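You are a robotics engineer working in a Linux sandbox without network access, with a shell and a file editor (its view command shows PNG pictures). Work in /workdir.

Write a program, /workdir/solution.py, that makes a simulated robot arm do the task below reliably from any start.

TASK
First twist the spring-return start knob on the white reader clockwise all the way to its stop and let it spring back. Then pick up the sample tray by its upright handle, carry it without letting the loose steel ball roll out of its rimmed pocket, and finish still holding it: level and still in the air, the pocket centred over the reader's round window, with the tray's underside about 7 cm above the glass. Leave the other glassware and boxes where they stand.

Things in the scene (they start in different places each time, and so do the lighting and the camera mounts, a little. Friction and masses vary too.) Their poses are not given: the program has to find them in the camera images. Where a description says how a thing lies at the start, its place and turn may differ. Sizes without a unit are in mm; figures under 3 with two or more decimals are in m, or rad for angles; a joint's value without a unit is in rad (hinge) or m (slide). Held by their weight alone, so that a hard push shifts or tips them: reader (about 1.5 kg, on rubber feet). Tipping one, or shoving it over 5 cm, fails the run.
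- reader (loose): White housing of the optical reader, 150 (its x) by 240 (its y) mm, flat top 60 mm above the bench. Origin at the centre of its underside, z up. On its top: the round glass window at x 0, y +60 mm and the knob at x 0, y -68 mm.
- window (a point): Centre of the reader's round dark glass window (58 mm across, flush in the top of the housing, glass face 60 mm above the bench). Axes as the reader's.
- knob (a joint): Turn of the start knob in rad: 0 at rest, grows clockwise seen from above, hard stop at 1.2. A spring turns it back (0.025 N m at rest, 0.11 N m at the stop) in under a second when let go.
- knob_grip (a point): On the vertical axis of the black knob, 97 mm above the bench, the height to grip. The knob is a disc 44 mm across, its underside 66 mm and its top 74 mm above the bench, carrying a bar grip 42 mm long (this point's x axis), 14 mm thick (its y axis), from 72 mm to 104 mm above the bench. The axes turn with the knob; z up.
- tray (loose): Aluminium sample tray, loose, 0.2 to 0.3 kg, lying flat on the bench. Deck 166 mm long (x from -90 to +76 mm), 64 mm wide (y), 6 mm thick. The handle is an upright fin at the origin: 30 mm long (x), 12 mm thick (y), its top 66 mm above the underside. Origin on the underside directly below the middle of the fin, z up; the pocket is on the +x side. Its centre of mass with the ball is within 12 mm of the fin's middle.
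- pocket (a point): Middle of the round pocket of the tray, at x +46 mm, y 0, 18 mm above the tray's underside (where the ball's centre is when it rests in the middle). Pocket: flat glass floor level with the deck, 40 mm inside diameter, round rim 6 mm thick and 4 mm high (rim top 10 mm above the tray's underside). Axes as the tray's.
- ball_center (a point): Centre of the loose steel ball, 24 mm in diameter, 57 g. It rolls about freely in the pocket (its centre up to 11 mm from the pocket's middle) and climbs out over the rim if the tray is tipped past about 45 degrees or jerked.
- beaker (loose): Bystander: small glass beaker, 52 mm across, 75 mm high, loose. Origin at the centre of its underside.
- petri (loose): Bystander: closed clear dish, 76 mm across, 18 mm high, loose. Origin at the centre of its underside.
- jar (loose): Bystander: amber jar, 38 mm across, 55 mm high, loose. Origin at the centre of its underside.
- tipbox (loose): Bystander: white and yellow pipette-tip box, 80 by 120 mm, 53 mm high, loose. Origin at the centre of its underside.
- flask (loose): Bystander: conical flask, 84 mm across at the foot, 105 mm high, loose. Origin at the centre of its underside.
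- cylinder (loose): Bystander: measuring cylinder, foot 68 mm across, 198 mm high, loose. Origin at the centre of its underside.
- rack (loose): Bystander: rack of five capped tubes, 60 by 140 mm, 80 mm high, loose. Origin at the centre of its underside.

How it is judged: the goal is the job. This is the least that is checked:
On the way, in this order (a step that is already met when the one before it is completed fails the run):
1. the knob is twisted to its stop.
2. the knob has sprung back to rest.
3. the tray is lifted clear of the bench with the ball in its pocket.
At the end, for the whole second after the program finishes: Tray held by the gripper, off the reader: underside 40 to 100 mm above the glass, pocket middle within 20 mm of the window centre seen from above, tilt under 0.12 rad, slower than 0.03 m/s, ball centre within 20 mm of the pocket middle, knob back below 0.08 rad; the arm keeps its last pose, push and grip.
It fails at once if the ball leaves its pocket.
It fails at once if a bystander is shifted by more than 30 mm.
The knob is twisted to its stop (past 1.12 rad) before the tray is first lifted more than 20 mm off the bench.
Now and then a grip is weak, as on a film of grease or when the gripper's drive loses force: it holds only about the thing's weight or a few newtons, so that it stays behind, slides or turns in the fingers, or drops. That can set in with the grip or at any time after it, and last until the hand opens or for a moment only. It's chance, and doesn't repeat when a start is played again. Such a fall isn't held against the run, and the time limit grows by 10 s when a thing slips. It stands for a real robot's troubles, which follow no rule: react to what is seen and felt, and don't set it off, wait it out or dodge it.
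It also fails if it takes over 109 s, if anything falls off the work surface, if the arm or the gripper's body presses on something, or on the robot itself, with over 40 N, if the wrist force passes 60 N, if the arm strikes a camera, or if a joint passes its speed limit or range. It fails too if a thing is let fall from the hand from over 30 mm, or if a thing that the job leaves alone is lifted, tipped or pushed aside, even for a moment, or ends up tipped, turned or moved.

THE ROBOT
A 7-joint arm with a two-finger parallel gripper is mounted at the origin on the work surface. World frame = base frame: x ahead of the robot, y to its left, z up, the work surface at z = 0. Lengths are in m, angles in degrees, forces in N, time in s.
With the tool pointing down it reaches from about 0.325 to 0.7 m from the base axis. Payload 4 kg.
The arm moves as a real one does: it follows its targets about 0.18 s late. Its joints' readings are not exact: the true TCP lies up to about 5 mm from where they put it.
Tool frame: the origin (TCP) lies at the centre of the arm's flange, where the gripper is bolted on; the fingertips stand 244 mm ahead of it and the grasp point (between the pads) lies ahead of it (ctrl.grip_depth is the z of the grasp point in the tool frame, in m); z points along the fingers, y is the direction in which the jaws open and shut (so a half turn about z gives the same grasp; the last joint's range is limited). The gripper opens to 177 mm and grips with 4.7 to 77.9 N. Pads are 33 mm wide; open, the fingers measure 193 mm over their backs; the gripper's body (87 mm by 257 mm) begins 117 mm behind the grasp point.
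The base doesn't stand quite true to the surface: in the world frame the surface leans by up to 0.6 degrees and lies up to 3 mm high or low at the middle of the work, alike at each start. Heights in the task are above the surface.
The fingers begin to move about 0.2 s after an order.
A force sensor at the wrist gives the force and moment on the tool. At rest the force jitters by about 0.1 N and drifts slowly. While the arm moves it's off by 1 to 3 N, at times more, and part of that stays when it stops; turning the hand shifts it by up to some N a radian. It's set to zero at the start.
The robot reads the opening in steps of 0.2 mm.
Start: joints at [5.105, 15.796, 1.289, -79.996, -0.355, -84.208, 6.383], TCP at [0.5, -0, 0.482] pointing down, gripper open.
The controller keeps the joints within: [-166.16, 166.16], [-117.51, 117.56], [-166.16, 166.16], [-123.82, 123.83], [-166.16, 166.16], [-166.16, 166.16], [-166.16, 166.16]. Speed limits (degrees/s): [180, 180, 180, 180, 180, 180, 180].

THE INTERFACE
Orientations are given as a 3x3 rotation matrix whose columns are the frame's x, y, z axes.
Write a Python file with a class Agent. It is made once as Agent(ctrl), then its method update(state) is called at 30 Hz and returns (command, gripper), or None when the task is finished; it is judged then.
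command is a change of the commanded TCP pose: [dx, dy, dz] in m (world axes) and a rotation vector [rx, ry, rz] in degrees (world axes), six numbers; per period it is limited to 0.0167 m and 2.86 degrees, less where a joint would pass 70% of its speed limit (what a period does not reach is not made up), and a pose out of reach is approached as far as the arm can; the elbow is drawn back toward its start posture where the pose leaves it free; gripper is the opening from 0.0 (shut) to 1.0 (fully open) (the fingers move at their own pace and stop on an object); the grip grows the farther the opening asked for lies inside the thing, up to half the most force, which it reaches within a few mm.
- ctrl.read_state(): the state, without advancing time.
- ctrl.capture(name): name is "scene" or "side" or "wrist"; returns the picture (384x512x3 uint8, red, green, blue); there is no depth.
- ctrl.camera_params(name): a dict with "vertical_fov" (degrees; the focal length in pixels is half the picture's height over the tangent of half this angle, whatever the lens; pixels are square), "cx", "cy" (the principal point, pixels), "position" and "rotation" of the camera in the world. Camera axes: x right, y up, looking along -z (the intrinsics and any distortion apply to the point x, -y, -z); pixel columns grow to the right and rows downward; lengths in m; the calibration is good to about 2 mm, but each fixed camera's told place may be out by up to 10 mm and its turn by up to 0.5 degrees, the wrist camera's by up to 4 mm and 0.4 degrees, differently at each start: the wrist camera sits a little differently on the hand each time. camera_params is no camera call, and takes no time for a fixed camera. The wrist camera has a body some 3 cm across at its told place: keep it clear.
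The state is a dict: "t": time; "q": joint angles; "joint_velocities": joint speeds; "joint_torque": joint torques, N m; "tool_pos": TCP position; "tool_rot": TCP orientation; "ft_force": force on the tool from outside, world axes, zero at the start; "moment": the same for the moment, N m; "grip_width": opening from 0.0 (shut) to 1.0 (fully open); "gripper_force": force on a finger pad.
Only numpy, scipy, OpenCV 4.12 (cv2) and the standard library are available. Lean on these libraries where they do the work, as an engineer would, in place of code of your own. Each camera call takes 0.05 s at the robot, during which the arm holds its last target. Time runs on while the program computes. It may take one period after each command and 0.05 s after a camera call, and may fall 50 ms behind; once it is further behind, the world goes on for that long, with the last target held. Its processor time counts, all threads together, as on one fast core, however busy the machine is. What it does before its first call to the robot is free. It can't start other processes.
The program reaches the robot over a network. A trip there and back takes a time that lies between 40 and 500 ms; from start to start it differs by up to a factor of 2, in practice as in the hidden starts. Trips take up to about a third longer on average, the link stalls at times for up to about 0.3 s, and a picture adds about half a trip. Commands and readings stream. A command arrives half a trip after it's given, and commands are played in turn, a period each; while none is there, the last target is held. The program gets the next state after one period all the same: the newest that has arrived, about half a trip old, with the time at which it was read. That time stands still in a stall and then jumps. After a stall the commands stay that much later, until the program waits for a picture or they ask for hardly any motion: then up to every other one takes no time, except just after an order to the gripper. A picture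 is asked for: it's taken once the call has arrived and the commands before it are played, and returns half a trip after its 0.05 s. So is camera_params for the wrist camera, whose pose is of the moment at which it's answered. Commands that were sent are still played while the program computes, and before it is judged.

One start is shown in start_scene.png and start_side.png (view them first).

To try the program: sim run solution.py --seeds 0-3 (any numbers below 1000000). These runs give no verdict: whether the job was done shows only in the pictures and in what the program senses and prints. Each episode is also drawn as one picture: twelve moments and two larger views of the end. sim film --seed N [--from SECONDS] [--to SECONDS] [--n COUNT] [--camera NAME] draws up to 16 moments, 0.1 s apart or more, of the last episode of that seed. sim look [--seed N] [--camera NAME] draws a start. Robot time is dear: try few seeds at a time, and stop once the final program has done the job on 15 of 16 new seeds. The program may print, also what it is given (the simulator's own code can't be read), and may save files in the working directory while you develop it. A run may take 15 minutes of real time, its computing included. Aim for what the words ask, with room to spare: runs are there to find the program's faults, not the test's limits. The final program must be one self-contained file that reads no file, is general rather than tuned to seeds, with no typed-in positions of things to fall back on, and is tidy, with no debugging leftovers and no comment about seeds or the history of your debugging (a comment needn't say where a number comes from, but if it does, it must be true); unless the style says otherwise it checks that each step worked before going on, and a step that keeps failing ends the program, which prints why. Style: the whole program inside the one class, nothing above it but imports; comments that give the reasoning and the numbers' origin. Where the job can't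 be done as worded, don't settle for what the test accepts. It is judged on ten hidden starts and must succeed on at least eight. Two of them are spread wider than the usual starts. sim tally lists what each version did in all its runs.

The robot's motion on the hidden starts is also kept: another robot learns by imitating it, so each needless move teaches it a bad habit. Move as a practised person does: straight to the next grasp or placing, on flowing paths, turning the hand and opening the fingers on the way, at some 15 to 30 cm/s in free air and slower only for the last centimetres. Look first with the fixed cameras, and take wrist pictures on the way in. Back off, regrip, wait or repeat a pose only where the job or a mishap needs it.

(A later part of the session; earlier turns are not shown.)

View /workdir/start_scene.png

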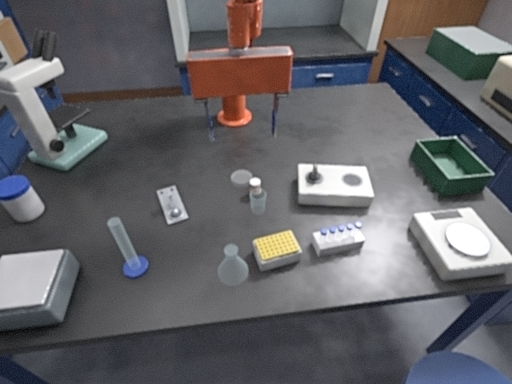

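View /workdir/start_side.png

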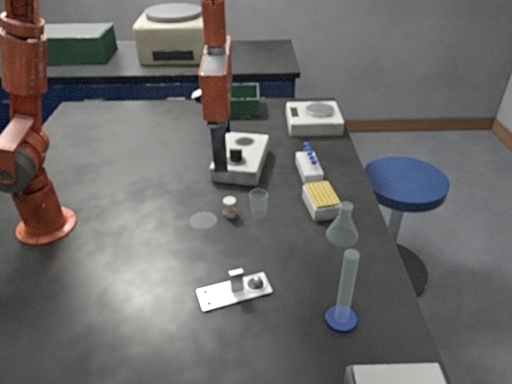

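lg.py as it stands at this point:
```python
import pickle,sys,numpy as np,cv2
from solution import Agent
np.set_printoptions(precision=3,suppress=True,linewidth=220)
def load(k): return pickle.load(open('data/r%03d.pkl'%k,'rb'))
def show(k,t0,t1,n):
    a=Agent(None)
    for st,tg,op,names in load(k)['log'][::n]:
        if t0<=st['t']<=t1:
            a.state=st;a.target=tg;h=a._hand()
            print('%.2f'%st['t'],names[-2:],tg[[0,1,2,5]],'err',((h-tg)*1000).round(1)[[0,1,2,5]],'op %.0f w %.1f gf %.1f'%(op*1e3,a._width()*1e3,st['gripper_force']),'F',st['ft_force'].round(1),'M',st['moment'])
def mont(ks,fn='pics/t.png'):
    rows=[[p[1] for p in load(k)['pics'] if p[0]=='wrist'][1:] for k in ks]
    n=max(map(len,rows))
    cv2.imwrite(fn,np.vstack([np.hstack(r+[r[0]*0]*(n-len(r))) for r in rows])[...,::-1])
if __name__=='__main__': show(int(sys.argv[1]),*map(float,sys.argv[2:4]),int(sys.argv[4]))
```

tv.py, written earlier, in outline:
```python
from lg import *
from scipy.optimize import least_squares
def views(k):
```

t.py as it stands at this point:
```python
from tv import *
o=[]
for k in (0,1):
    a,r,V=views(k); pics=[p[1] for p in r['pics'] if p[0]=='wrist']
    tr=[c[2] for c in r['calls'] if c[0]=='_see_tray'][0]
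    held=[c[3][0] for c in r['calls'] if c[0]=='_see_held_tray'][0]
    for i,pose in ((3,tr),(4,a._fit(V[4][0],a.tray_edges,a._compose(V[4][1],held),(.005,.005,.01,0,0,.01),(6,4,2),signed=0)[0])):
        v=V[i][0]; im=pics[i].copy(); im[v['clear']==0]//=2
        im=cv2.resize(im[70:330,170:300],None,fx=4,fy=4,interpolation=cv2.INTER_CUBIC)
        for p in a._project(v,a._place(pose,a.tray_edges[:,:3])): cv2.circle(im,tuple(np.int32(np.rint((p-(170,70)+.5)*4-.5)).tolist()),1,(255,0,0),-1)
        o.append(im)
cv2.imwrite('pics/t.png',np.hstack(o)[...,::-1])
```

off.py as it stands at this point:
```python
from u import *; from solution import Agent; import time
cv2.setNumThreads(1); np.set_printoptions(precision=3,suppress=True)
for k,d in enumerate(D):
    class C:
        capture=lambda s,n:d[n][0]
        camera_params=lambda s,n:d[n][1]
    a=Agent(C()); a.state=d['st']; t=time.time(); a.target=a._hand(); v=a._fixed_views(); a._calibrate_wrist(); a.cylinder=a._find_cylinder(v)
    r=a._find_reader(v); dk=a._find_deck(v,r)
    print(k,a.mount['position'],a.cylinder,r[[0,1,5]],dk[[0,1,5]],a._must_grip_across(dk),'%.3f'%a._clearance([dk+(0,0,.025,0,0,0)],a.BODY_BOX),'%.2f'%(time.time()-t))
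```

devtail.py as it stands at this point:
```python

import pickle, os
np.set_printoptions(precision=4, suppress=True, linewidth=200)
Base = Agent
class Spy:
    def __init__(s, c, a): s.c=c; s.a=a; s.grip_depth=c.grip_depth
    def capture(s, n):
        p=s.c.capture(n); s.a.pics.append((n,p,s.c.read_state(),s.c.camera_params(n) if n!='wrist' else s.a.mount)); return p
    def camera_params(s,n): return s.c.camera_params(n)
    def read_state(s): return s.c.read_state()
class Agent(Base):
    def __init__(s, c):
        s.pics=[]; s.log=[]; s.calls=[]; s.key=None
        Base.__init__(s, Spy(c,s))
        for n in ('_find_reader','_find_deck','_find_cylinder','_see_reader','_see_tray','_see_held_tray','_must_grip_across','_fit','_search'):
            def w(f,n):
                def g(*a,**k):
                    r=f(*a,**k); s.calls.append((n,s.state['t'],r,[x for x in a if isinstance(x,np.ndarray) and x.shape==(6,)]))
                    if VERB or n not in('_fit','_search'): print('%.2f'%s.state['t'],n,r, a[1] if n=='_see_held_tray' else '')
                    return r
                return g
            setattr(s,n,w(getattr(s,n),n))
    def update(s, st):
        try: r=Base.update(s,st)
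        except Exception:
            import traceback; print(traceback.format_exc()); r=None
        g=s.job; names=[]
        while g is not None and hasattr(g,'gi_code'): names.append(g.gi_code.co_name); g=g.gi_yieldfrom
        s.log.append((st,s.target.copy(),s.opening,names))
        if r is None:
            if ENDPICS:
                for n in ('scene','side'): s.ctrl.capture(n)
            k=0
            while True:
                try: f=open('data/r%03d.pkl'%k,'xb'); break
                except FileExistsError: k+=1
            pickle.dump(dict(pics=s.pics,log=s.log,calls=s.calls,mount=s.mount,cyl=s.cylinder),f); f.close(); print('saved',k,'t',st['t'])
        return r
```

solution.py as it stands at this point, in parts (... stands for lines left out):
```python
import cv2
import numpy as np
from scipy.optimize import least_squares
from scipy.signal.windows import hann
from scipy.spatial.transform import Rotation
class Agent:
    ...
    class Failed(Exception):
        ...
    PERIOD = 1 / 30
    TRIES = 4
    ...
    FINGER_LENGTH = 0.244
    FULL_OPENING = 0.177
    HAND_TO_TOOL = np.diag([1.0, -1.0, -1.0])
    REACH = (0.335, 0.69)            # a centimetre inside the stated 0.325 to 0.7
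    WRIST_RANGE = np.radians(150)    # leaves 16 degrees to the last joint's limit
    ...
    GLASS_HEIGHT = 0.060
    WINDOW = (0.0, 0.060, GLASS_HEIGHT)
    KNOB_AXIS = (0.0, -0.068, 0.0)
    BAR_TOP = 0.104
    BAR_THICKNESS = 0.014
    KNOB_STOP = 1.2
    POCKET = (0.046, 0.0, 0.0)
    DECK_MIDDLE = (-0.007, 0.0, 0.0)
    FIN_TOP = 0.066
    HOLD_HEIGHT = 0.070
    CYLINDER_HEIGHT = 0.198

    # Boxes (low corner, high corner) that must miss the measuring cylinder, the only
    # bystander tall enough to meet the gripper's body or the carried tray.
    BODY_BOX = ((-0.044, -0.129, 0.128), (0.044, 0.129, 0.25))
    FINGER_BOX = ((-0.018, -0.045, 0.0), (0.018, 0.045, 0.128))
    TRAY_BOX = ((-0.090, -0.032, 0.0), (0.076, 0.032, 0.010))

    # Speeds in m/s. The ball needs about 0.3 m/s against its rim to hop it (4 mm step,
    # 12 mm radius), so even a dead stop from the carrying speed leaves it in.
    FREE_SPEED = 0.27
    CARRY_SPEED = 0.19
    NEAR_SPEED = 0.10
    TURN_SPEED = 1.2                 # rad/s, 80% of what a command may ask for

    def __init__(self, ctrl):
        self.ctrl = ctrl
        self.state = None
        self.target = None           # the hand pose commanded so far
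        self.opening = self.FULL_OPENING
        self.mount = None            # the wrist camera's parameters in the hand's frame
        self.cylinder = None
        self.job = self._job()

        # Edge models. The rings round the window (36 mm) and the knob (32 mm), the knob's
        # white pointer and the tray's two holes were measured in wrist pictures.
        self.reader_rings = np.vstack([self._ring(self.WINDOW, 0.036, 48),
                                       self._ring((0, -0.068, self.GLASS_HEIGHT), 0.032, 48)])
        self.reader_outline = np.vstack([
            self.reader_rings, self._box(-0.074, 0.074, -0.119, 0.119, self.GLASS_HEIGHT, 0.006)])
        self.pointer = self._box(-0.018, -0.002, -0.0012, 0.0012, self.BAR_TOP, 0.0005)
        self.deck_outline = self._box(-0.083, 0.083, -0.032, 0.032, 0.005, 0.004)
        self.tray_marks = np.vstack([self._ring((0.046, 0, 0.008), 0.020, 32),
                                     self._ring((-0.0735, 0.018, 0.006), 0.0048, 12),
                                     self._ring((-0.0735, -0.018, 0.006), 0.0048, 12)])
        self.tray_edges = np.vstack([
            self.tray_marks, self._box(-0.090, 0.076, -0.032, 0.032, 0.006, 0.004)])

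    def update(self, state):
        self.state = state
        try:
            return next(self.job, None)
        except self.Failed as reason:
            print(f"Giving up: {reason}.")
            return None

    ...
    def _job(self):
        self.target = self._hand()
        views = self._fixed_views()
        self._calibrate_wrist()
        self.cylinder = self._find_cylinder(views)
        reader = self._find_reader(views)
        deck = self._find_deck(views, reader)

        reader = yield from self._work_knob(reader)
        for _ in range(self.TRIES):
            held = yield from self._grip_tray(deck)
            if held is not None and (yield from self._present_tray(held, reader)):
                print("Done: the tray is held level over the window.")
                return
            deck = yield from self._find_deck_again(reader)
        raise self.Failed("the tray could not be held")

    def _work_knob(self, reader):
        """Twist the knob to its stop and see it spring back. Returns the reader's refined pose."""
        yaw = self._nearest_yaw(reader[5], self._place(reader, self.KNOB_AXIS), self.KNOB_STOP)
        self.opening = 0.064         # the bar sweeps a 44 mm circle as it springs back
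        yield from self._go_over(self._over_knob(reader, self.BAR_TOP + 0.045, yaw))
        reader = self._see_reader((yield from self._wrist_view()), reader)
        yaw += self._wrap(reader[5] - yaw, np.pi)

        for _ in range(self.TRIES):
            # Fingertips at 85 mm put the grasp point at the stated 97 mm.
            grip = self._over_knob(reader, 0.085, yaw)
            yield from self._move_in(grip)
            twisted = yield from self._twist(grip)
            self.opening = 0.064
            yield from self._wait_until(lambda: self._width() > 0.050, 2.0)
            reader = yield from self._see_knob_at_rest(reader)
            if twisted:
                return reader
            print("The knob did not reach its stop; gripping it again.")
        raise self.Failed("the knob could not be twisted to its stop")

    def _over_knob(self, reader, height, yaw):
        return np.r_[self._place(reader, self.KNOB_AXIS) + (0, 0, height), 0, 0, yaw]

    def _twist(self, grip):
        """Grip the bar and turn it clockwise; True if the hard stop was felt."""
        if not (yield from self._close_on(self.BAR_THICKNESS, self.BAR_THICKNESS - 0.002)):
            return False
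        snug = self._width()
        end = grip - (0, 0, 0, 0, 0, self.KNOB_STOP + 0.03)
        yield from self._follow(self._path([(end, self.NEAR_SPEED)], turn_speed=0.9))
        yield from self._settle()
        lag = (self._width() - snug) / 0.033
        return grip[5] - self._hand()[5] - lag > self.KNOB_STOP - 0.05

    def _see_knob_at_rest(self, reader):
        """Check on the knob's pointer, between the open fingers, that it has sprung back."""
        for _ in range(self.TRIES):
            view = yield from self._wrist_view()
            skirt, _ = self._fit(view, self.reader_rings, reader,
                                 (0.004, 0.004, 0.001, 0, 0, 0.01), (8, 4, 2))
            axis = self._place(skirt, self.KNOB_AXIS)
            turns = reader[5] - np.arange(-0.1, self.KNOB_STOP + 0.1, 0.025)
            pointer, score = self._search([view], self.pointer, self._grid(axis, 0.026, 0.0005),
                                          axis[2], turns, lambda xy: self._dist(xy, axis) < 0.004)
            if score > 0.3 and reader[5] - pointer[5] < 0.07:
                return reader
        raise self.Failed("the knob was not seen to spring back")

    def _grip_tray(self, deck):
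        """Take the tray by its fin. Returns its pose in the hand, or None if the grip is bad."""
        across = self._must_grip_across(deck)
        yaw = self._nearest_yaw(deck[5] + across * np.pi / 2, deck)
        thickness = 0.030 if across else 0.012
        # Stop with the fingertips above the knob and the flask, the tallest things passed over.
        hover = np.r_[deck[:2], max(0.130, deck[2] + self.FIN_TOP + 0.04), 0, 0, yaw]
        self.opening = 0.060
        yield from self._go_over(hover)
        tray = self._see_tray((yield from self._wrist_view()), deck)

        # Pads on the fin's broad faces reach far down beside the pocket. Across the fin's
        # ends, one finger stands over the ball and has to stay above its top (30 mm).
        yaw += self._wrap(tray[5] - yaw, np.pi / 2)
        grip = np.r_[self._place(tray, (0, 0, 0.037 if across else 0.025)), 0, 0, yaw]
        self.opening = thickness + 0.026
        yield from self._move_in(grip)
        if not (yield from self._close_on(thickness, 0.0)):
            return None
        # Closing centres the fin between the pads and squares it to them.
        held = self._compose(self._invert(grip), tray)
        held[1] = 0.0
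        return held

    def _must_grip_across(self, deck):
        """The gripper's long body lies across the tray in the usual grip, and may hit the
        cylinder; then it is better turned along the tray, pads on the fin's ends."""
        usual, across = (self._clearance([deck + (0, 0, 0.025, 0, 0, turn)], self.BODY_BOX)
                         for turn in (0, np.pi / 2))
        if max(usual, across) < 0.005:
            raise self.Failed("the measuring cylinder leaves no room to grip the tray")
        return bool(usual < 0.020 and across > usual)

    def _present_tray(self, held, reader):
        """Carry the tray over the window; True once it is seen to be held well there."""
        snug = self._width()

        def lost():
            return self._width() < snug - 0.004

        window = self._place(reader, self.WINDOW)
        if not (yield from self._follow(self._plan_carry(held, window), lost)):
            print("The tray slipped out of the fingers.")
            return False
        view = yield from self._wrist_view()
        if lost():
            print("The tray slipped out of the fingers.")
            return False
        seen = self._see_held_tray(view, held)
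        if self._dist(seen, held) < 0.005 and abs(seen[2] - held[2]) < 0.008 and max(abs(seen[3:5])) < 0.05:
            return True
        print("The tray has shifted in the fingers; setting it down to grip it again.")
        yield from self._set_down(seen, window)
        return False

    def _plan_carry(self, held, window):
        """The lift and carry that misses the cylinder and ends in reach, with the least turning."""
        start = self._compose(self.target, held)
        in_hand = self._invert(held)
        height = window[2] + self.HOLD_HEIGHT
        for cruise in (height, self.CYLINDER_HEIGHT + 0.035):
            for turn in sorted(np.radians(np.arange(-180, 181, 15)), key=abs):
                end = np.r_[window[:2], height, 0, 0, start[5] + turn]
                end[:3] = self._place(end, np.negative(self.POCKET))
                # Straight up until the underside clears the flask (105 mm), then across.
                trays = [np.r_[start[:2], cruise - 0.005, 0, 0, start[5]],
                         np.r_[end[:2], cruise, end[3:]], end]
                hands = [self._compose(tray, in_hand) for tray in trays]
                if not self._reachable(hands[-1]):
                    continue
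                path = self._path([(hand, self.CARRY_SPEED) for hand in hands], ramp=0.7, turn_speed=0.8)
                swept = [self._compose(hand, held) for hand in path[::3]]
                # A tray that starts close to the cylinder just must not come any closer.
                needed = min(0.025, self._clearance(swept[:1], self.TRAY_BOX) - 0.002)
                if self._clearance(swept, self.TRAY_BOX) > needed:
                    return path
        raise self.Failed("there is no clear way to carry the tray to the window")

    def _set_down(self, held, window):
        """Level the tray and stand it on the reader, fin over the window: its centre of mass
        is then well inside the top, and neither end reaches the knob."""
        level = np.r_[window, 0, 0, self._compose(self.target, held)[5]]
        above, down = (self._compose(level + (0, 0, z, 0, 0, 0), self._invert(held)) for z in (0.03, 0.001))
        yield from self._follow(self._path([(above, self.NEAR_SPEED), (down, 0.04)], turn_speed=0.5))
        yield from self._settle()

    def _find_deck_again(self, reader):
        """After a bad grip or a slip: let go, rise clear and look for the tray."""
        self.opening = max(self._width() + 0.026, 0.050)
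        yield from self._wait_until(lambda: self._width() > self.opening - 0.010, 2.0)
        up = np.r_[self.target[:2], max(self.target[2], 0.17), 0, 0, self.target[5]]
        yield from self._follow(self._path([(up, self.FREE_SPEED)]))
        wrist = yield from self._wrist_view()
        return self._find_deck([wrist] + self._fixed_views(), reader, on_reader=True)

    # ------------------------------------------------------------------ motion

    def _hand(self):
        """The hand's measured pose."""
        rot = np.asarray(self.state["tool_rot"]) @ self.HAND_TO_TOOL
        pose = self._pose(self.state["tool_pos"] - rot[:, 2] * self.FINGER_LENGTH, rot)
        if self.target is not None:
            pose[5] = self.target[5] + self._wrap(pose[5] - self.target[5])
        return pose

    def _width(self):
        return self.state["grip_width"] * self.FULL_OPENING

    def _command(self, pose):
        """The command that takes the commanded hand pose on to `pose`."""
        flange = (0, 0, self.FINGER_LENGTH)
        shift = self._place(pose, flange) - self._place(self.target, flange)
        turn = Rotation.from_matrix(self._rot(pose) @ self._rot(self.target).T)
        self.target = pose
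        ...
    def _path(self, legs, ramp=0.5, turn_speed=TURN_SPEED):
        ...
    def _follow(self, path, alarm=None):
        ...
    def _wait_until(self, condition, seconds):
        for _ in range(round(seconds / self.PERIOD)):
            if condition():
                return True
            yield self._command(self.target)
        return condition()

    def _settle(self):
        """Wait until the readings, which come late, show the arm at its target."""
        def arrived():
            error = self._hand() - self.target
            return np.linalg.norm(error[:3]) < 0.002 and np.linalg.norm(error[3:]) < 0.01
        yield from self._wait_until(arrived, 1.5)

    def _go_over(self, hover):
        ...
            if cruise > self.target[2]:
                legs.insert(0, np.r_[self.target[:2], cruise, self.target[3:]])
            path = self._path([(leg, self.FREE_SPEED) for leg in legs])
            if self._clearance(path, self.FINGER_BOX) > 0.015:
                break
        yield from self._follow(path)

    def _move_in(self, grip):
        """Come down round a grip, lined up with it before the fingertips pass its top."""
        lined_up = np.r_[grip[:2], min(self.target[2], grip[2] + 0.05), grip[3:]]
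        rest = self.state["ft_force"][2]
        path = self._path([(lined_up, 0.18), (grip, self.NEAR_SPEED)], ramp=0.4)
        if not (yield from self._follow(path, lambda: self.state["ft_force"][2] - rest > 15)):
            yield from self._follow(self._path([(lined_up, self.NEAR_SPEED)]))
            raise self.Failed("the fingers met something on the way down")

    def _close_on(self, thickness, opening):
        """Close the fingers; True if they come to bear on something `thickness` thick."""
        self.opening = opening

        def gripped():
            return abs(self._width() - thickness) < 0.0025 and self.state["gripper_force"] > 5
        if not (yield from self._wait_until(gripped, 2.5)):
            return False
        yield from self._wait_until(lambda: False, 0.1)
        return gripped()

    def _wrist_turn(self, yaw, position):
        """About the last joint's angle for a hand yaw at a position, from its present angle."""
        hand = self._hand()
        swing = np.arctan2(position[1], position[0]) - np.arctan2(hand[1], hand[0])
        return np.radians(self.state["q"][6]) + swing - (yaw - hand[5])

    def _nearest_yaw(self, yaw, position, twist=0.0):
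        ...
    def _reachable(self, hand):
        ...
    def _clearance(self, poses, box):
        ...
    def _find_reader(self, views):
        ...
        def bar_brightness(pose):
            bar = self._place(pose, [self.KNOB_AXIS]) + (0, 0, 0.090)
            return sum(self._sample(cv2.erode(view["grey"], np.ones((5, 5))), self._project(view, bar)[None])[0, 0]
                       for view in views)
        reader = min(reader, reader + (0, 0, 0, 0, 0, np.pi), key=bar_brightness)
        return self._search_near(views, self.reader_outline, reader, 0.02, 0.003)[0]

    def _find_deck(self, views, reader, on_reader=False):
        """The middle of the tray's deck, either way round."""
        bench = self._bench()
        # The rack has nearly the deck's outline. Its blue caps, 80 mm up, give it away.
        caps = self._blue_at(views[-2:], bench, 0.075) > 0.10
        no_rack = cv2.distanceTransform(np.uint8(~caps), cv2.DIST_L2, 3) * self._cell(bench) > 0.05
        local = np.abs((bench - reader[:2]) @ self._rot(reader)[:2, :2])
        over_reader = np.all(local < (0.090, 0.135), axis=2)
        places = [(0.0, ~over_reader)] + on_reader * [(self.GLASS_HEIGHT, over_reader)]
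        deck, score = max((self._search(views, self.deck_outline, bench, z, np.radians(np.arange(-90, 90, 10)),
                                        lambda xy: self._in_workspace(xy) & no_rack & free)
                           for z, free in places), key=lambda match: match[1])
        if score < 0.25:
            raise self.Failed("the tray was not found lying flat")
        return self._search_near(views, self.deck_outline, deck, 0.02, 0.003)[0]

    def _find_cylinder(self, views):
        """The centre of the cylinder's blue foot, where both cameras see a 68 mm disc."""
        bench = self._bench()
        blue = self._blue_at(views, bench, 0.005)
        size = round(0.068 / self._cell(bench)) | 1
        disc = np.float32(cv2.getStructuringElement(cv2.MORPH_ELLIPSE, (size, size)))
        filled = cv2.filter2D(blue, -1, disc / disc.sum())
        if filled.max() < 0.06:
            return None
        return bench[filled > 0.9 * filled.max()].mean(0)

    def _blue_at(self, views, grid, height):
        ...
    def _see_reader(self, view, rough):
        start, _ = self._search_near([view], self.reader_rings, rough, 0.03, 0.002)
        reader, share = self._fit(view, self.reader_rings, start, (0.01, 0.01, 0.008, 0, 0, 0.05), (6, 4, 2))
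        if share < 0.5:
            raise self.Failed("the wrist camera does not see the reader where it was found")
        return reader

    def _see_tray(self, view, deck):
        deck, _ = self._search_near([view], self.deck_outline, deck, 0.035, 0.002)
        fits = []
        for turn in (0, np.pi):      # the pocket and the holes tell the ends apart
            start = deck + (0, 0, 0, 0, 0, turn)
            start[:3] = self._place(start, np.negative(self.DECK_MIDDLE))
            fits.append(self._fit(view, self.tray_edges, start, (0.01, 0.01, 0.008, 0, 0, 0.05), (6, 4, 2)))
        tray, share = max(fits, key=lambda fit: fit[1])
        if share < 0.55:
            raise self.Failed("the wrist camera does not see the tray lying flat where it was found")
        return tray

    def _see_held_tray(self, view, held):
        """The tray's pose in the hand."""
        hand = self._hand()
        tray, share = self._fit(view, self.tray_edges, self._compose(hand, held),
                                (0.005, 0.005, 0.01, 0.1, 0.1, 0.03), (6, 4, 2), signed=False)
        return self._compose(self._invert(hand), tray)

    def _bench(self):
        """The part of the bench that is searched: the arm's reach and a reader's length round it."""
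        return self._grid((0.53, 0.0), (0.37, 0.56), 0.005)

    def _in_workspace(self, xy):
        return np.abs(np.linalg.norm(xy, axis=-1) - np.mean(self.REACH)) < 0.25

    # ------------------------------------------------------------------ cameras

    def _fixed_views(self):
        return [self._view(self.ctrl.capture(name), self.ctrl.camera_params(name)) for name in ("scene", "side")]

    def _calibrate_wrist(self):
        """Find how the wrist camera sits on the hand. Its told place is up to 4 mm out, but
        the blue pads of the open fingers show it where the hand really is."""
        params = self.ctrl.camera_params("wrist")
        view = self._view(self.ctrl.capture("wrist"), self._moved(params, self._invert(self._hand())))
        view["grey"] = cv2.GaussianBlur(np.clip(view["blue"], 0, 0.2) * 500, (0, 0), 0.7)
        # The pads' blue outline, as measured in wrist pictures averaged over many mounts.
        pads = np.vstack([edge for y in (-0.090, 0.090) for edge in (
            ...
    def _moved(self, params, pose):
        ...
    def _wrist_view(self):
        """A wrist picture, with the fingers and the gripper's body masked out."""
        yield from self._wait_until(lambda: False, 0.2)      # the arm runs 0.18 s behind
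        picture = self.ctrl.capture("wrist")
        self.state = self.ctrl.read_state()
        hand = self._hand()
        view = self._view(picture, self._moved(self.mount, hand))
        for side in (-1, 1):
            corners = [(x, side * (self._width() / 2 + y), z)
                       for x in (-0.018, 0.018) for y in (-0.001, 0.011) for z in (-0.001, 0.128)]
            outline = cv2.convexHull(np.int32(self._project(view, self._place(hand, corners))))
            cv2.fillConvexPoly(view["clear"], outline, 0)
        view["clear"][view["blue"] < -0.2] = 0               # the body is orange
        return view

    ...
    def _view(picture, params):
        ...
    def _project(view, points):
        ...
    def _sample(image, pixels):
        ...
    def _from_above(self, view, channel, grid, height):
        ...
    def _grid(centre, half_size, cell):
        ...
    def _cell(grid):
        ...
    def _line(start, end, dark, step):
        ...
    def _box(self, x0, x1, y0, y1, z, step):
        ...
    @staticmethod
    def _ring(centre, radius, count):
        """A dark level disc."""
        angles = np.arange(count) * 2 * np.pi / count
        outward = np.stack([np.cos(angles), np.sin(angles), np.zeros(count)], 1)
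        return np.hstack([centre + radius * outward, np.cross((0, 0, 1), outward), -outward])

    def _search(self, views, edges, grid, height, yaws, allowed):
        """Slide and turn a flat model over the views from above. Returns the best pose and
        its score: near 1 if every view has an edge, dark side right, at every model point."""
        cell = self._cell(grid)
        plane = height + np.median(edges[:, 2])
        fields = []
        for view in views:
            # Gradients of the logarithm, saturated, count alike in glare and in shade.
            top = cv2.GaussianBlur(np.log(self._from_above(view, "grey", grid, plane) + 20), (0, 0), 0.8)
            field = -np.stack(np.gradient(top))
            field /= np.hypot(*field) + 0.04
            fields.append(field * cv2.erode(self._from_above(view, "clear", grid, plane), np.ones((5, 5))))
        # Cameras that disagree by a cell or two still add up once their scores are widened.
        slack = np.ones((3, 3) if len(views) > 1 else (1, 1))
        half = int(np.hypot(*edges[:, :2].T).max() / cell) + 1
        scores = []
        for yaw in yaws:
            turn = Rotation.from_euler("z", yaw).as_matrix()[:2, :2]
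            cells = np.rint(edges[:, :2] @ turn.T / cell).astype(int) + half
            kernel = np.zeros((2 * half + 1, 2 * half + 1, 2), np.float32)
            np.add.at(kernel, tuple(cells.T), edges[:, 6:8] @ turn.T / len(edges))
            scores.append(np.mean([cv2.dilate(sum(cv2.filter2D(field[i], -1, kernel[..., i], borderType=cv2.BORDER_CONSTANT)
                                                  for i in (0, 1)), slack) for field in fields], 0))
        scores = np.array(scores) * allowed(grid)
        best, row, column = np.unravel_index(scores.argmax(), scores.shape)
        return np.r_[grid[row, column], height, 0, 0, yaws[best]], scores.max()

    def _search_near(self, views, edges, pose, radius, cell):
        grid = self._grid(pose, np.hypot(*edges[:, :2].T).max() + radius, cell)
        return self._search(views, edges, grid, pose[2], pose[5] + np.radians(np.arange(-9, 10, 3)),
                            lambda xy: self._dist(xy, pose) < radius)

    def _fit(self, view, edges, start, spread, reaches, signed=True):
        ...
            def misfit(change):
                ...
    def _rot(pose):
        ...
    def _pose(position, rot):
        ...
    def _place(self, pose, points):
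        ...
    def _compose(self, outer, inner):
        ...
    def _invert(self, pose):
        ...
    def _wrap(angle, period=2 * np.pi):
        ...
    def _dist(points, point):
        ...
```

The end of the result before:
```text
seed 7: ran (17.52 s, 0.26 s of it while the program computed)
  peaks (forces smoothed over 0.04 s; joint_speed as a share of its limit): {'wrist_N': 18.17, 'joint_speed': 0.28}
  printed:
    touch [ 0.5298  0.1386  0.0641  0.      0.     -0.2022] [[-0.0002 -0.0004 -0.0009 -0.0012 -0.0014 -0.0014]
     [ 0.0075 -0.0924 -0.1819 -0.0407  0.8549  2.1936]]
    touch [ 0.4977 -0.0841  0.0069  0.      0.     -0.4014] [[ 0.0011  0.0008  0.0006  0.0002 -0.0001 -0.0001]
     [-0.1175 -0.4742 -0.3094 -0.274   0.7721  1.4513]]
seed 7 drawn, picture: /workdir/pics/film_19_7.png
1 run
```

```bash
cd /workdir; python3 - <<'E'
s=open('solution.py').read()
def between(a,b,new):
    global s
    i=s.index(a); j=s.index(b,i); s=s[:i]+new+s[j:]
def rep(a,b):
    global s
    assert s.count(a)==1,(a,s.count(a)); s=s.replace(a,b)

between('        reader = yield from self._work_knob(reader)\n','    def _must_grip_across','''        reader = yield from self._work_knob(reader)
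        window = self._place(reader, self.WINDOW)
        for _ in range(self.TRIES):
            held = yield from self._grip_tray(deck)
            if held is None:
                print("The grip on the tray is bad; taking it again.")
                yield from self._let_go()
            elif not (yield from self._carry(held, window)):
                print("The tray slipped out of the fingers; looking for it.")
                deck = yield from self._find_dropped_deck(held, reader)
            else:
                seen = yield from self._see_held_tray(held)
                if self._held_well(seen, held):
                    self._confirm_placing(seen, window)
                    return
                print("The tray is slipping in the fingers; setting it down to grip it again.")
                deck = yield from self._set_down(seen, window)
        raise self.Failed("the tray could not be held")

    def _work_knob(self, reader):
        """Twist the knob to its stop and see it spring back. Returns the reader's refined pose."""
        yaw = self._nearest_yaw(reader[5], self._place(reader, self.KNOB_AXIS), self.KNOB_STOP)
        self.opening = self.KNOB_OPENING
        yield from self._go_over(self._over_knob(reader, self.BAR_TOP + 0.045, yaw))
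        reader = self._see_reader((yield from self._wrist_view()), reader)

        for _ in range(self.TRIES):
            # Fingertips at 85 mm put the grasp point at the stated 97 mm.
            yaw += self._wrap(reader[5] - yaw, np.pi)
            yield from self._move_in(self._over_knob(reader, 0.085, yaw))
            twisted = yield from self._twist()
            # The bar swings back between the opening fingers, which need 0.5 s to clear it.
            self.opening = self.KNOB_OPENING
            yield from self._hold(0.5)
            reader = yield from self._see_knob_at_rest(reader)
            if twisted:
                return reader
            print("The knob's stop was not felt; gripping it again.")
        raise self.Failed("the knob could not be twisted to its stop")

    def _over_knob(self, reader, height, yaw):
        return np.r_[self._place(reader, self.KNOB_AXIS) + (0, 0, height), 0, 0, yaw]

    def _twist(self):
        """Grip the bar and turn it clockwise; True if it came up against the hard stop."""
        self.opening = 0.0
        if not (yield from self._bears_on(self.BAR_THICKNESS)):
            return False
        start, snug, rest = self._hand()[5], self._width(), self.state["moment"][2]

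        def at_stop():
            # The spring alone gives 0.11 N m at most. A bar that pries the 33 mm wide
            # pads apart lags behind the hand.
            turned = start - self._hand()[5] - (self._width() - snug) / 0.033
            return turned > self.KNOB_STOP - 0.06 and self.state["moment"][2] - rest > 0.2

        # The readings come too late to stop on, so aim just past the stop, by an angle
        # that the wrist and the pads take up without turning the reader on its feet.
        for turn in (self.KNOB_STOP + 0.025, 0.03):
            end = self.target - (0, 0, 0, 0, 0, turn)
            yield from self._follow(self._path([(end, self.NEAR_SPEED)], turn_speed=1.0))
            if (yield from self._wait_until(at_stop, 1.0)):
                return True
        return False

    def _see_knob_at_rest(self, reader):
        """Check on the knob's pointer that it has sprung back. Returns the reader's pose,
        corrected for any shift that the twist gave it."""
        for _ in range(self.TRIES):
            view = yield from self._wrist_view()
            moved, share = self._fit(view, self.reader_rings, reader, (0.004, 0.004, 0.001, 0, 0, 0.01), (8, 4, 2))
            axis = self._place(moved, self.KNOB_AXIS)
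            turns = moved[5] - np.arange(-0.1, self.KNOB_STOP + 0.1, 0.05)
            pointer, score = self._search([view], self.pointer, self._grid(axis, 0.026, 0.0005),
                                          axis[2], turns, lambda xy: self._dist(xy, axis) < 0.004)
            pointer, _ = self._fit(view, self.pointer, pointer, (0.002, 0.002, 0, 0, 0, 0.2), (3, 2))
            if share > 0.4 and score > 0.3 and moved[5] - pointer[5] < 0.08:
                return moved
        raise self.Failed("the knob was not seen to spring back")

    def _grip_tray(self, deck):
        """Take the tray by its fin. Returns its pose in the hand, or None if the grip is bad."""
        across = self._must_grip_across(deck)
        yaw = self._nearest_yaw(deck[5] + across * np.pi / 2, deck)
        thickness = 0.030 if across else 0.012
        self.opening = self.LOOK_OPENING
        yield from self._go_over(np.r_[deck[:2], max(self.PASS_HEIGHT, deck[2] + self.FIN_TOP + 0.05), 0, 0, yaw])
        tray = self._see_tray((yield from self._wrist_view()), deck)

        # Pads on the fin's broad faces reach far down beside the pocket. Across the fin's
        # ends, one finger stands over the ball and has to stay above its top (30 mm).
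        yaw += self._wrap(tray[5] - yaw, np.pi / 2)
        self.opening = thickness + 0.026
        yield from self._move_in(np.r_[self._place(tray, (0, 0, 0.036 if across else 0.025)), 0, 0, yaw])

        # The grip's readings take as long to come as a picture does, so take one meanwhile:
        # it shows how the tray sits in the closed fingers, for comparison later.
        self.opening = 0.0
        yield from self._hold(0.3)
        view = yield from self._wrist_view()
        if not (yield from self._bears_on(thickness)):
            return None
        tray, share = self._fit(view, self.tray_edges, tray, (0.003, 0.003, 0.002, 0, 0, 0.02), (6, 4, 2))
        return self._compose(self._invert(self._hand()), tray) if share > 0.4 else None

''')
between('    def _present_tray','    def _plan_carry','''    def _carry(self, held, window):
        """Lift the tray and carry it over the window; False if the fingers lose it."""
        snug = self._width()
        return (yield from self._follow(self._plan_carry(held, window), lambda: self._width() < snug - 0.004))

    def _held_well(self, seen, held):
        return (seen is not None and self.state["gripper_force"] > self.FIRM_GRIP
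                and abs(seen[2] - held[2]) < 0.007 and np.hypot(*seen[3:5]) < 0.04)

    def _confirm_placing(self, held, window):
        tray = self._compose(self._hand(), held)
        offset = self._dist(self._place(tray, self.POCKET), window)
        report = f"pocket {offset * 1e3:.0f} mm off the window's centre, underside {(tray[2] - window[2]) * 1e3:.0f} mm above it"
        if offset > 0.012 or abs(tray[2] - window[2] - self.HOLD_HEIGHT) > 0.015:
            raise self.Failed(f"the arm did not reach the holding pose ({report})")
        print(f"Done: {report}.")

''')
between('    def _set_down','    # ------------------------------------------------------------------ motion','''    def _set_down(self, held, window):
        """Level the tray and stand it on the reader, fin over the window: its centre of mass
        is then well inside the top, and neither end reaches the knob. Returns the deck's pose,
        or None if the tray fell out on the way."""
        level = np.r_[window, 0, 0, self._compose(self.target, held)[5]]
        above, down = (self._compose(level + (0, 0, z, 0, 0, 0), self._invert(held)) for z in (0.02, 0.001))
        rest = self.state["ft_force"][2]
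        path = self._path([(above, self.NEAR_SPEED), (down, 0.02)], turn_speed=0.5)
        yield from self._follow(path, lambda: self.state["ft_force"][2] - rest > 6)
        yield from self._let_go()
        return np.r_[self._place(level, self.DECK_MIDDLE), level[3:]]

    def _let_go(self):
        self.opening = self.LOOK_OPENING
        yield from self._wait_until(lambda: self._width() > 0.040, 2.0)

    def _find_dropped_deck(self, lost_at, reader):
        """Go back over the place where the fingers lost the tray, and look for it there."""
        self.opening = self.LOOK_OPENING
        yield from self._go_over(np.r_[lost_at[:2], self.PASS_HEIGHT + 0.05, 0, 0, self.target[5]])
        view = yield from self._wrist_view()
        grid = self._grid(lost_at, 0.2, 0.003)
        matches = [self._search([view], self.tray_edges, grid, height, np.radians(np.arange(0, 360, 6)),
                                lambda xy: self._dist(xy, lost_at) < 0.11, signed=height == reader[2] - 0)
                   for height in (reader[2], reader[2] + self.GLASS_HEIGHT)]
        tray, score = max(matches, key=lambda match: match[1])
        if score < 0.4:
            return self._find_deck(self._fixed_views(), reader)
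        return np.r_[self._place(tray, self.DECK_MIDDLE), tray[3:]]

''')
open('solution.py','w').write(s)
E
```

```bash
cd /workdir; python3 - <<'E'
s=open('solution.py').read()
def between(a,b,new):
    global s
    i=s.index(a); j=s.index(b,i); s=s[:i]+new+s[j:]
def rep(a,b):
    global s
    assert s.count(a)==1,(a,s.count(a)); s=s.replace(a,b)

between('        for _ in range(self.TRIES):\n            held = yield','    def _work_knob','''        view = None
        for _ in range(self.TRIES):
            held = yield from self._grip_tray(deck, view)
            if held is None:
                print("The grip on the tray is bad; taking it again.")
            elif (yield from self._follow(self._plan_carry(held, window), self._dropped)):
                seen = yield from self._see_held_tray(held)
                if self._held_well(seen, held):
                    self._confirm_placing(seen, window)
                    return
                print("The tray is slipping in the fingers; setting it down to grip it again.")
                yield from self._set_down(held if seen is None else seen, window)
            else:
                print("The tray slipped out of the fingers; looking for it.")
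            deck, view = yield from self._find_deck_again(reader)
        raise self.Failed("the tray could not be held")

''')
rep('''        yield from self._go_over(self._over_knob(reader, self.BAR_TOP + 0.045, yaw))
        reader = self._see_reader((yield from self._wrist_view()), reader)
''','''        view = yield from self._look_from(self._over_knob(reader, self.BAR_TOP + 0.045, yaw))
        reader = self._see_reader(view, reader)
''')
rep('''    def _grip_tray(self, deck):
        """Take the tray by its fin. Returns its pose in the hand, or None if the grip is bad."""''','''    def _grip_tray(self, deck, view):
        """Take the tray by its fin. Returns its pose in the hand, or None if the grip is bad.
        `view` is a wrist picture from where the hand stands, if there is one."""''')
between('''        self.opening = self.LOOK_OPENING
        yield from self._go_over(np.r_[deck''','''
        # Pads on the fin's broad''','''        if view is None or self._dist(deck, self.target) > 0.015 or abs(yaw - self.target[5]) > 0.2:
            self.opening = self.LOOK_OPENING
            height = max(self.PASS_HEIGHT, deck[2] + self.FIN_TOP + 0.045)
            view = yield from self._look_from(np.r_[deck[:2], height, 0, 0, yaw])
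        tray = self._see_tray(view, deck)
''')
rep('yield from self._hold(0.3)','yield from self._hold(0.25)')
between('    def _carry(','    def _held_well','''    def _dropped(self):
        """The fingers have closed past the fin's 12 mm."""
        return self._width() < 0.008

''')
rep('''(seen is not None and self.state["gripper_force"] > self.FIRM_GRIP
''','''(seen is not None and not self._dropped() and self.state["gripper_force"] > self.FIRM_GRIP
''')
between('    def _set_down','    # ------------------------------------------------------------------ motion','''    def _set_down(self, held, window):
        """Level the tray and stand it on the reader, fin over the window: its centre of mass
        is then well inside the top, and neither end reaches the knob."""
        level = np.r_[window, 0, 0, self._compose(self.target, held)[5]]
        above, down = (self._compose(level + (0, 0, z, 0, 0, 0), self._invert(held)) for z in (0.015, 0.0))
        rest = self.state["ft_force"][2]
        path = self._path([(above, self.NEAR_SPEED), (down, 0.015)], turn_speed=0.5)
        yield from self._follow(path, lambda: self._dropped() or self.state["ft_force"][2] - rest > 6)

    def _find_deck_again(self, reader):
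        """After a bad grip or a slip: let go, and look for the tray under the place where the
        hand last felt it, on the bench and on the reader. Returns the deck and the picture."""
        spot = self._hand()
        self.opening = self.LOOK_OPENING
        if not self._dropped():
            yield from self._wait_until(lambda: self._width() > 0.040, 2.0)
        clear = self.GLASS_HEIGHT + self.FIN_TOP + 0.045
        view = yield from self._look_from(np.r_[spot[:2], clear, 0, 0, self.target[5]])
        grid = self._grid(spot, 0.19, 0.003)
        matches = [self._search([view], self.tray_edges, grid, reader[2] + z, np.radians(np.arange(0, 360, 6)),
                                lambda xy: self._dist(xy, spot) < 0.1, signed=False)
                   for z in (0.0, self.GLASS_HEIGHT)]
        tray, score = max(matches, key=lambda match: match[1])
        if score < 0.3:
            return self._find_deck(self._fixed_views(), reader), None
        return np.r_[self._place(tray, self.DECK_MIDDLE), tray[3:]], view

''')
between('    def _settle','    def _move_in','''    def _hold(self, seconds):
        yield from self._wait_until(lambda: False, seconds)

    def _look_from(self, hover):
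        """Travel to a pose above a thing and take a wrist picture. The way leads up out of
        the last grasp and straight across, or over the cylinder if that is in the way."""
        for cruise in (hover[2], self.CYLINDER_HEIGHT + 0.035):
            legs = [hover]
            if cruise > hover[2]:
                legs.insert(0, np.r_[hover[:2], cruise, hover[3:]])
            if cruise > self.target[2]:
                legs.insert(0, np.r_[self.target[:2], cruise, self.target[3:]])
            path = self._path([(leg, self.FREE_SPEED) for leg in legs])
            if self._clearance(path, self.FINGER_BOX) > 0.015:
                break
        yield from self._follow(path)
        view = yield from self._wrist_view()
        # Commands are only changes of pose; the arm is still here, so count on from where it is.
        self.target = self._hand()
        return view

''')
between('    def _close_on','    def _wrist_turn','''    def _bears_on(self, thickness):
        """True if the closing fingers come to bear firmly on something `thickness` thick."""
        def touching():
            return abs(self._width() - thickness) < 0.0025
        yield from self._wait_until(touching, 2.0)
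        return (yield from self._wait_until(
            lambda: touching() and self.state["gripper_force"] > self.FIRM_GRIP, 0.4))

''')
between('    def _find_deck(self','    def _find_cylinder','''    def _find_deck(self, views, reader):
        """The middle of the tray's deck on the bench, either way round."""
        bench = self._bench()
        # The rack has nearly the deck's outline, but its blue caps give it away.
        caps = self._blue_at(views, bench, 0.075) > 0.10
        off_rack = cv2.distanceTransform(np.uint8(~caps), cv2.DIST_L2, 3) * self._cell(bench) > 0.05
        off_reader = np.any(np.abs((bench - reader[:2]) @ self._rot(reader)[:2, :2]) > (0.090, 0.135), axis=2)
        deck, score = self._search(views, self.deck_outline, bench, 0.0, np.radians(np.arange(-90, 90, 10)),
                                   lambda xy: self._in_workspace(xy) & off_rack & off_reader)
        if score < 0.25:
            raise self.Failed("the tray was not found lying flat")
        return self._search_near(views, self.deck_outline, deck, 0.02, 0.003)[0]

''')
between('    def _see_tray','    def _bench','''    def _see_tray(self, view, deck):
        # The tray is brighter than the bench, but may be darker than the reader.
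        signed = deck[2] < self.GLASS_HEIGHT / 2
        fits = []
        for turn in (0, np.pi):      # the pocket and the holes tell the ends apart
            start = deck + (0, 0, 0, 0, 0, turn)
            start[:3] = self._place(start, np.negative(self.DECK_MIDDLE))
            start, _ = self._search_near([view], self.tray_edges, start, 0.035, 0.002, signed)
            fits.append(self._fit(view, self.tray_edges, start, (0.01, 0.01, 0.008, 0, 0, 0.05), (6, 4, 2), signed))
        tray, share = max(fits, key=lambda fit: fit[1])
        if share < 0.55:
            raise self.Failed("the wrist camera does not see the tray lying flat where it was found")
        return tray

    def _see_held_tray(self, held):
        """The tray's pose in the hand now, or None if it is not recognised. Between flat pads
        it can only have slid down or swung about the jaws' axis, at the middle of the contact."""
        view = {**(yield from self._wrist_view()), **self.mount}
        pivot = np.array([0, 0, (held[2] + self.FIN_TOP) / 2, 0, 0, 0])
        hung = held - pivot
        rot = self._rot(hung)
        edges = np.hstack([self._place(hung, self.tray_edges[:, :3]),
                           self.tray_edges[:, 3:6] @ rot.T, self.tray_edges[:, 6:] @ rot.T])
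        fits = []
        # A centre of mass 12 mm off the fin's middle can swing it by about 0.4 rad.
        for slide in (0.0, 0.02):
            for swing in (0.0, -0.12, 0.12, -0.24, 0.24, -0.36, 0.36):
                if not fits or fits[-1][1] < 0.75:
                    fits.append(self._fit(view, edges, pivot + (0, 0, -slide, 0, swing, 0),
                                          (0, 0.001, 0.01, 0, 0.1, 0.01), (6, 4, 2), signed=False))
        pose, share = max(fits, key=lambda fit: fit[1])
        return self._compose(pose, hung) if share > 0.5 else None

''')
rep("yield from self._wait_until(lambda: False, 0.2)      # the arm","yield from self._hold(0.2)                           # the arm")
rep('''        view["clear"][view["blue"] < -0.2] = 0               # the body is orange
''','''        # The body is orange, and the fingers' carriages stick out 16 pixels beyond it.
        body = np.mean(view["blue"] < -0.1, axis=1) > 0.5
        view["clear"][np.argmax(body) - 18 if body.any() else len(body):] = 0
''')
rep('''height, yaws, allowed):
        """Slide and turn a flat model over the views from above. Returns the best pose and
        its score: near 1 if every view has an edge, dark side right, at every model point."""''','''height, yaws, allowed, signed=True):
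        """Slide and turn a flat model over the views from above. Returns the best pose and
        its score: near 1 if every view has an edge at every model point (if `signed`, with
        the dark side right). Directions are complex numbers; squaring one drops its sign."""
        power = 1 if signed else 2''')
rep('''            field = -np.stack(np.gradient(top))
            field /= np.hypot(*field) + 0.04
            fields.append(field * cv2.erode(self._from_above(view, "clear", grid, plane), np.ones((5, 5))))
''','''            along_x, along_y = np.gradient(top)
            darker = -(along_x + 1j * along_y)
            clear = cv2.erode(self._from_above(view, "clear", grid, plane), np.ones((5, 5)))
            fields.append(clear * (darker / (np.abs(darker) + 0.04)) ** power)
''')
between('''            turn = Rotation.from_euler("z", yaw).as_matrix()''','        scores = np.array(scores)','''            points, darker = (edges[:, i:i + 2] @ (1, 1j) * np.exp(1j * yaw) for i in (0, 6))
            cells = np.rint(np.stack([points.real, points.imag]) / cell).astype(int) + half
            kernel = np.zeros((2 * half + 1, 2 * half + 1), np.complex64)
            np.add.at(kernel, tuple(cells), darker ** power / len(edges))
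            matches = [sum(cv2.filter2D(part(field), -1, part(kernel), borderType=cv2.BORDER_CONSTANT)
                           for part in (np.real, np.imag)) for field in fields]
            scores.append(np.mean([cv2.dilate(match, slack) for match in matches], 0))
''')
rep("pose, radius, cell):","pose, radius, cell, signed=True):")
rep("lambda xy: self._dist(xy, pose) < radius)","lambda xy: self._dist(xy, pose) < radius, signed)")
between('        self.tray_marks =','    def update','''        self.tray_edges = np.vstack([self._box(-0.090, 0.076, -0.032, 0.032, 0.006, 0.004),
                                     self._ring((0.046, 0, 0.008), 0.020, 40),
                                     self._ring((-0.073, 0.018, 0.006), 0.005, 20),
                                     self._ring((-0.073, -0.018, 0.006), 0.005, 20)])

''')
rep('''    # Speeds in m/s.''','''    PASS_HEIGHT = 0.130              # fingertips 25 mm over the knob and the flask
    KNOB_OPENING = 0.064             # the bar sweeps a 44 mm circle as it springs back
    LOOK_OPENING = 0.060             # the wrist camera sees the tray between the fingers
    FIRM_GRIP = 20.0                 # N; a sound grip gives 39

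    # Speeds in m/s.''')
open('solution.py','w').write(s)
E
sed -i "s/'_see_held_tray','_must/'_held_well','_must/; s/a\[1\] if n=='_see_held_tray'/a if n=='_held_well'/" devtail.py
cat > tv.py <<'E'
from lg import *
np.set_printoptions(precision=4)
def run(g):
    try:
        while 1: next(g)
    except StopIteration as e: return e.value
def at(a,p,st):
    class C:
        capture=lambda s,n:p
        read_state=lambda s:st
    a.ctrl=C(); a.state=st; a.target=None; a.target=a._hand()
def views(k):
    r=load(k); a=Agent(None); a.mount=r['mount']; out=[]
    for n,p,st,_ in r['pics']:
        if n=='wrist': at(a,p,st); out.append((run(a._wrist_view()),a._hand(),p,st))
    return a,r,out
def verbose(a,names=('_fit','_search')):
    for n in names:
        def w(f,n):
            def g(*x,**k): r=f(*x,**k); print('   ',n,r[0],round(float(r[1]),2)); return r
            return g
        setattr(a,n,w(getattr(a,n),n))
E
cat > t.py <<'E'
from tv import *
import time
for k in (0,1):
    a,r,V=views(k); verbose(a)
    rd=[c[2] for c in r['calls'] if c[0]=='_see_reader'][0]; dk=[c[2] for c in r['calls'] if c[0]=='_find_deck'][0]
    print('knob'); at(a,*V[2][2:]); run(a._see_knob_at_rest(rd))
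    print('tray'); tr=a._see_tray(V[3][0],dk)
    for E in (a.tray_edges[-40:],a.tray_edges[-80:-40]): a._fit(V[3][0],E,tr,(.003,.003,0,0,0,0),(3,2))
    print('held'); at(a,*V[4][2:]); print(run(a._see_held_tray(np.array([-.001,0,-.025,0,0,np.pi]))))
    print('again'); at(a,*V[5][2:]); t=time.time(); d,v=run(a._find_deck_again(rd)); print(d,time.time()-t); a._see_tray(v,d)
    print('again bench'); at(a,*V[3][2:]); d,v=run(a._find_deck_again(rd)); print(d)
E
python3 t.py; python3 off.py | tail -4
```

```text
knob
    _fit [ 0.4772 -0.1279  0.0041  0.      0.     -0.3402] 0.86
    _search [ 0.4535 -0.193   0.0041  0.      0.     -0.3402] 0.82
    _fit [ 0.4533 -0.1932  0.0041  0.      0.     -0.3428] 0.99
tray
    _search [ 0.4565  0.3196  0.      0.      0.     -0.925 ] 0.49
    _fit [ 0.4556  0.3202  0.0014  0.      0.     -0.9125] 0.62
    _search [0.4455 0.3324 0.     0.     0.     2.2166] 0.8
    _fit [0.4467 0.3316 0.003  0.     0.     2.2318] 0.9
    _fit [0.4466 0.3317 0.003  0.     0.     2.2318] 1.0
    _fit [0.4459 0.3324 0.003  0.     0.     2.2318] 0.78
held
    _fit [ 0.      0.0005  0.018   0.      0.0167 -0.0086] 0.83
[-0.0018  0.0005 -0.0274  0.     -0.0167  3.133 ]
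again
    _search [ 0.4786 -0.0553  0.0043  0.      0.      2.1991] 0.23
    _search [ 0.4906 -0.0793  0.0643  0.      0.      2.1991] 0.34
[ 0.4947 -0.085   0.0643  0.      0.      2.1991] 0.33063268661499023
    _search [ 0.4893 -0.0807  0.0643  0.      0.      2.2515] 0.41
    _fit [ 0.4898 -0.0807  0.0631  0.      0.      2.2292] 0.69
    _search [ 0.5015 -0.09    0.0643  0.      0.      5.3407] 0.19
    _fit [ 0.4989 -0.0912  0.061   0.      0.      5.3634] 0.48
again bench
    _search [0.4477 0.3318 0.0043 0.     0.     2.1991] 0.59
    _search [0.4627 0.3138 0.0643 0.     0.     2.1991] 0.22
[0.4518 0.3261 0.0043 0.     0.     2.1991]
knob
    _fit [0.5774 0.131  0.0058 0.     0.     0.3152] 0.9
    _search [0.5985 0.0648 0.0058 0.     0.     0.3152] 0.79
    _fit [0.5982 0.0646 0.0058 0.     0.     0.313 ] 0.97
tray
    _search [ 0.4407 -0.0976  0.      0.      0.      1.1694] 0.66
    _fit [ 0.44   -0.0985 -0.0008  0.      0.      1.1561] 0.94
    _search [ 0.4333 -0.1124  0.      0.      0.      4.311 ] 0.4
    _fit [ 0.4343 -0.1114 -0.0012  0.      0.      4.2939] 0.62
    _fit [ 0.4404 -0.0984 -0.0008  0.      0.      1.1561] 1.0
    _fit [ 0.4402 -0.0979 -0.0008  0.      0.      1.1561] 0.79
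held
    _fit [ 0.     -0.0002  0.0208  0.     -0.0078 -0.    ] 0.72
    _fit [ 0.     -0.0002  0.0206  0.     -0.0084 -0.0001] 0.71
    _fit [ 0.     -0.0001  0.0204  0.      0.0193 -0.0034] 0.55
    _fit [ 0.     -0.0001  0.012   0.     -0.3592  0.0065] 0.34
    _fit [ 0.      0.0002  0.0276  0.      0.2304 -0.0066] 0.28
    _fit [ 0.      0.0001  0.0183  0.     -0.4107  0.0155] 0.35
    _fit [ 0.      0.0004  0.0324  0.      0.383  -0.0066] 0.23
    _fit [ 0.     -0.0002  0.0206  0.     -0.0081 -0.    ] 0.74
    _fit [ 0.     -0.0002  0.0206  0.     -0.0085 -0.0002] 0.74
    _fit [ 0.     -0.0002  0.0204  0.     -0.0071 -0.0004] 0.73
    _fit [ 0.     -0.0003  0.0045  0.     -0.2973 -0.0003] 0.36
    _fit [ 0.      0.0002  0.027   0.      0.227  -0.0072] 0.34
    _fit [ 0.     -0.0005  0.0024  0.     -0.3752  0.0033] 0.45
    _fit [ 0.      0.0004  0.0316  0.      0.3803 -0.0163] 0.29
[-0.0006 -0.0002 -0.0249  0.      0.0081  3.1416]
again
    _search [0.5212 0.1615 0.0056 0.     0.     5.0265] 0.19
    _search [0.5512 0.1915 0.0656 0.     0.     1.1519] 0.26
12 [ 0.071 -0.015  0.224] [ 0.686 -0.282] [ 0.611  0.135 -0.227] [ 0.552 -0.177  0.   ] False 0.074 0.47
13 [ 0.071 -0.012  0.223] [ 0.722 -0.333] [ 0.455  0.2   -0.175] [ 0.653 -0.082 -1.1  ] False 0.195 0.46
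14 [ 0.074 -0.014  0.225] [ 0.728 -0.317] [0.622 0.197 0.279] [ 0.59  -0.175  0.297] False 0.050 0.47
15 [ 0.072 -0.018  0.223] [ 0.749 -0.292] [ 0.637 -0.178 -0.297] [ 0.513  0.29  -1.396] False 0.555 0.46
Traceback (most recent call last):
  File "/workdir/t.py", line 10, in <module>
    print('again'); at(a,*V[5][2:]); t=time.time(); d,v=run(a._find_deck_again(rd)); print(d,time.time()-t); a._see_tray(v,d)
                                                        ~~~^^^^^^^^^^^^^^^^^^^^^^^^
  File "/workdir/tv.py", line 5, in run
    while 1: next(g)
             ~~~~^^^
  File "/workdir/solution.py", line 284, in _find_deck_again
    return self._find_deck(self._fixed_views(), reader), None
                           ~~~~~~~~~~~~~~~~~^^
  File "/workdir/solution.py", line 499, in _fixed_views
    return [self._view(self.ctrl.capture(name), self.ctrl.camera_params(name)) for name in ("scene", "side")]
                                                ^^^^^^^^^^^^^^^^^^^^^^^
AttributeError: 'C' object has no attribute 'camera_params'
```

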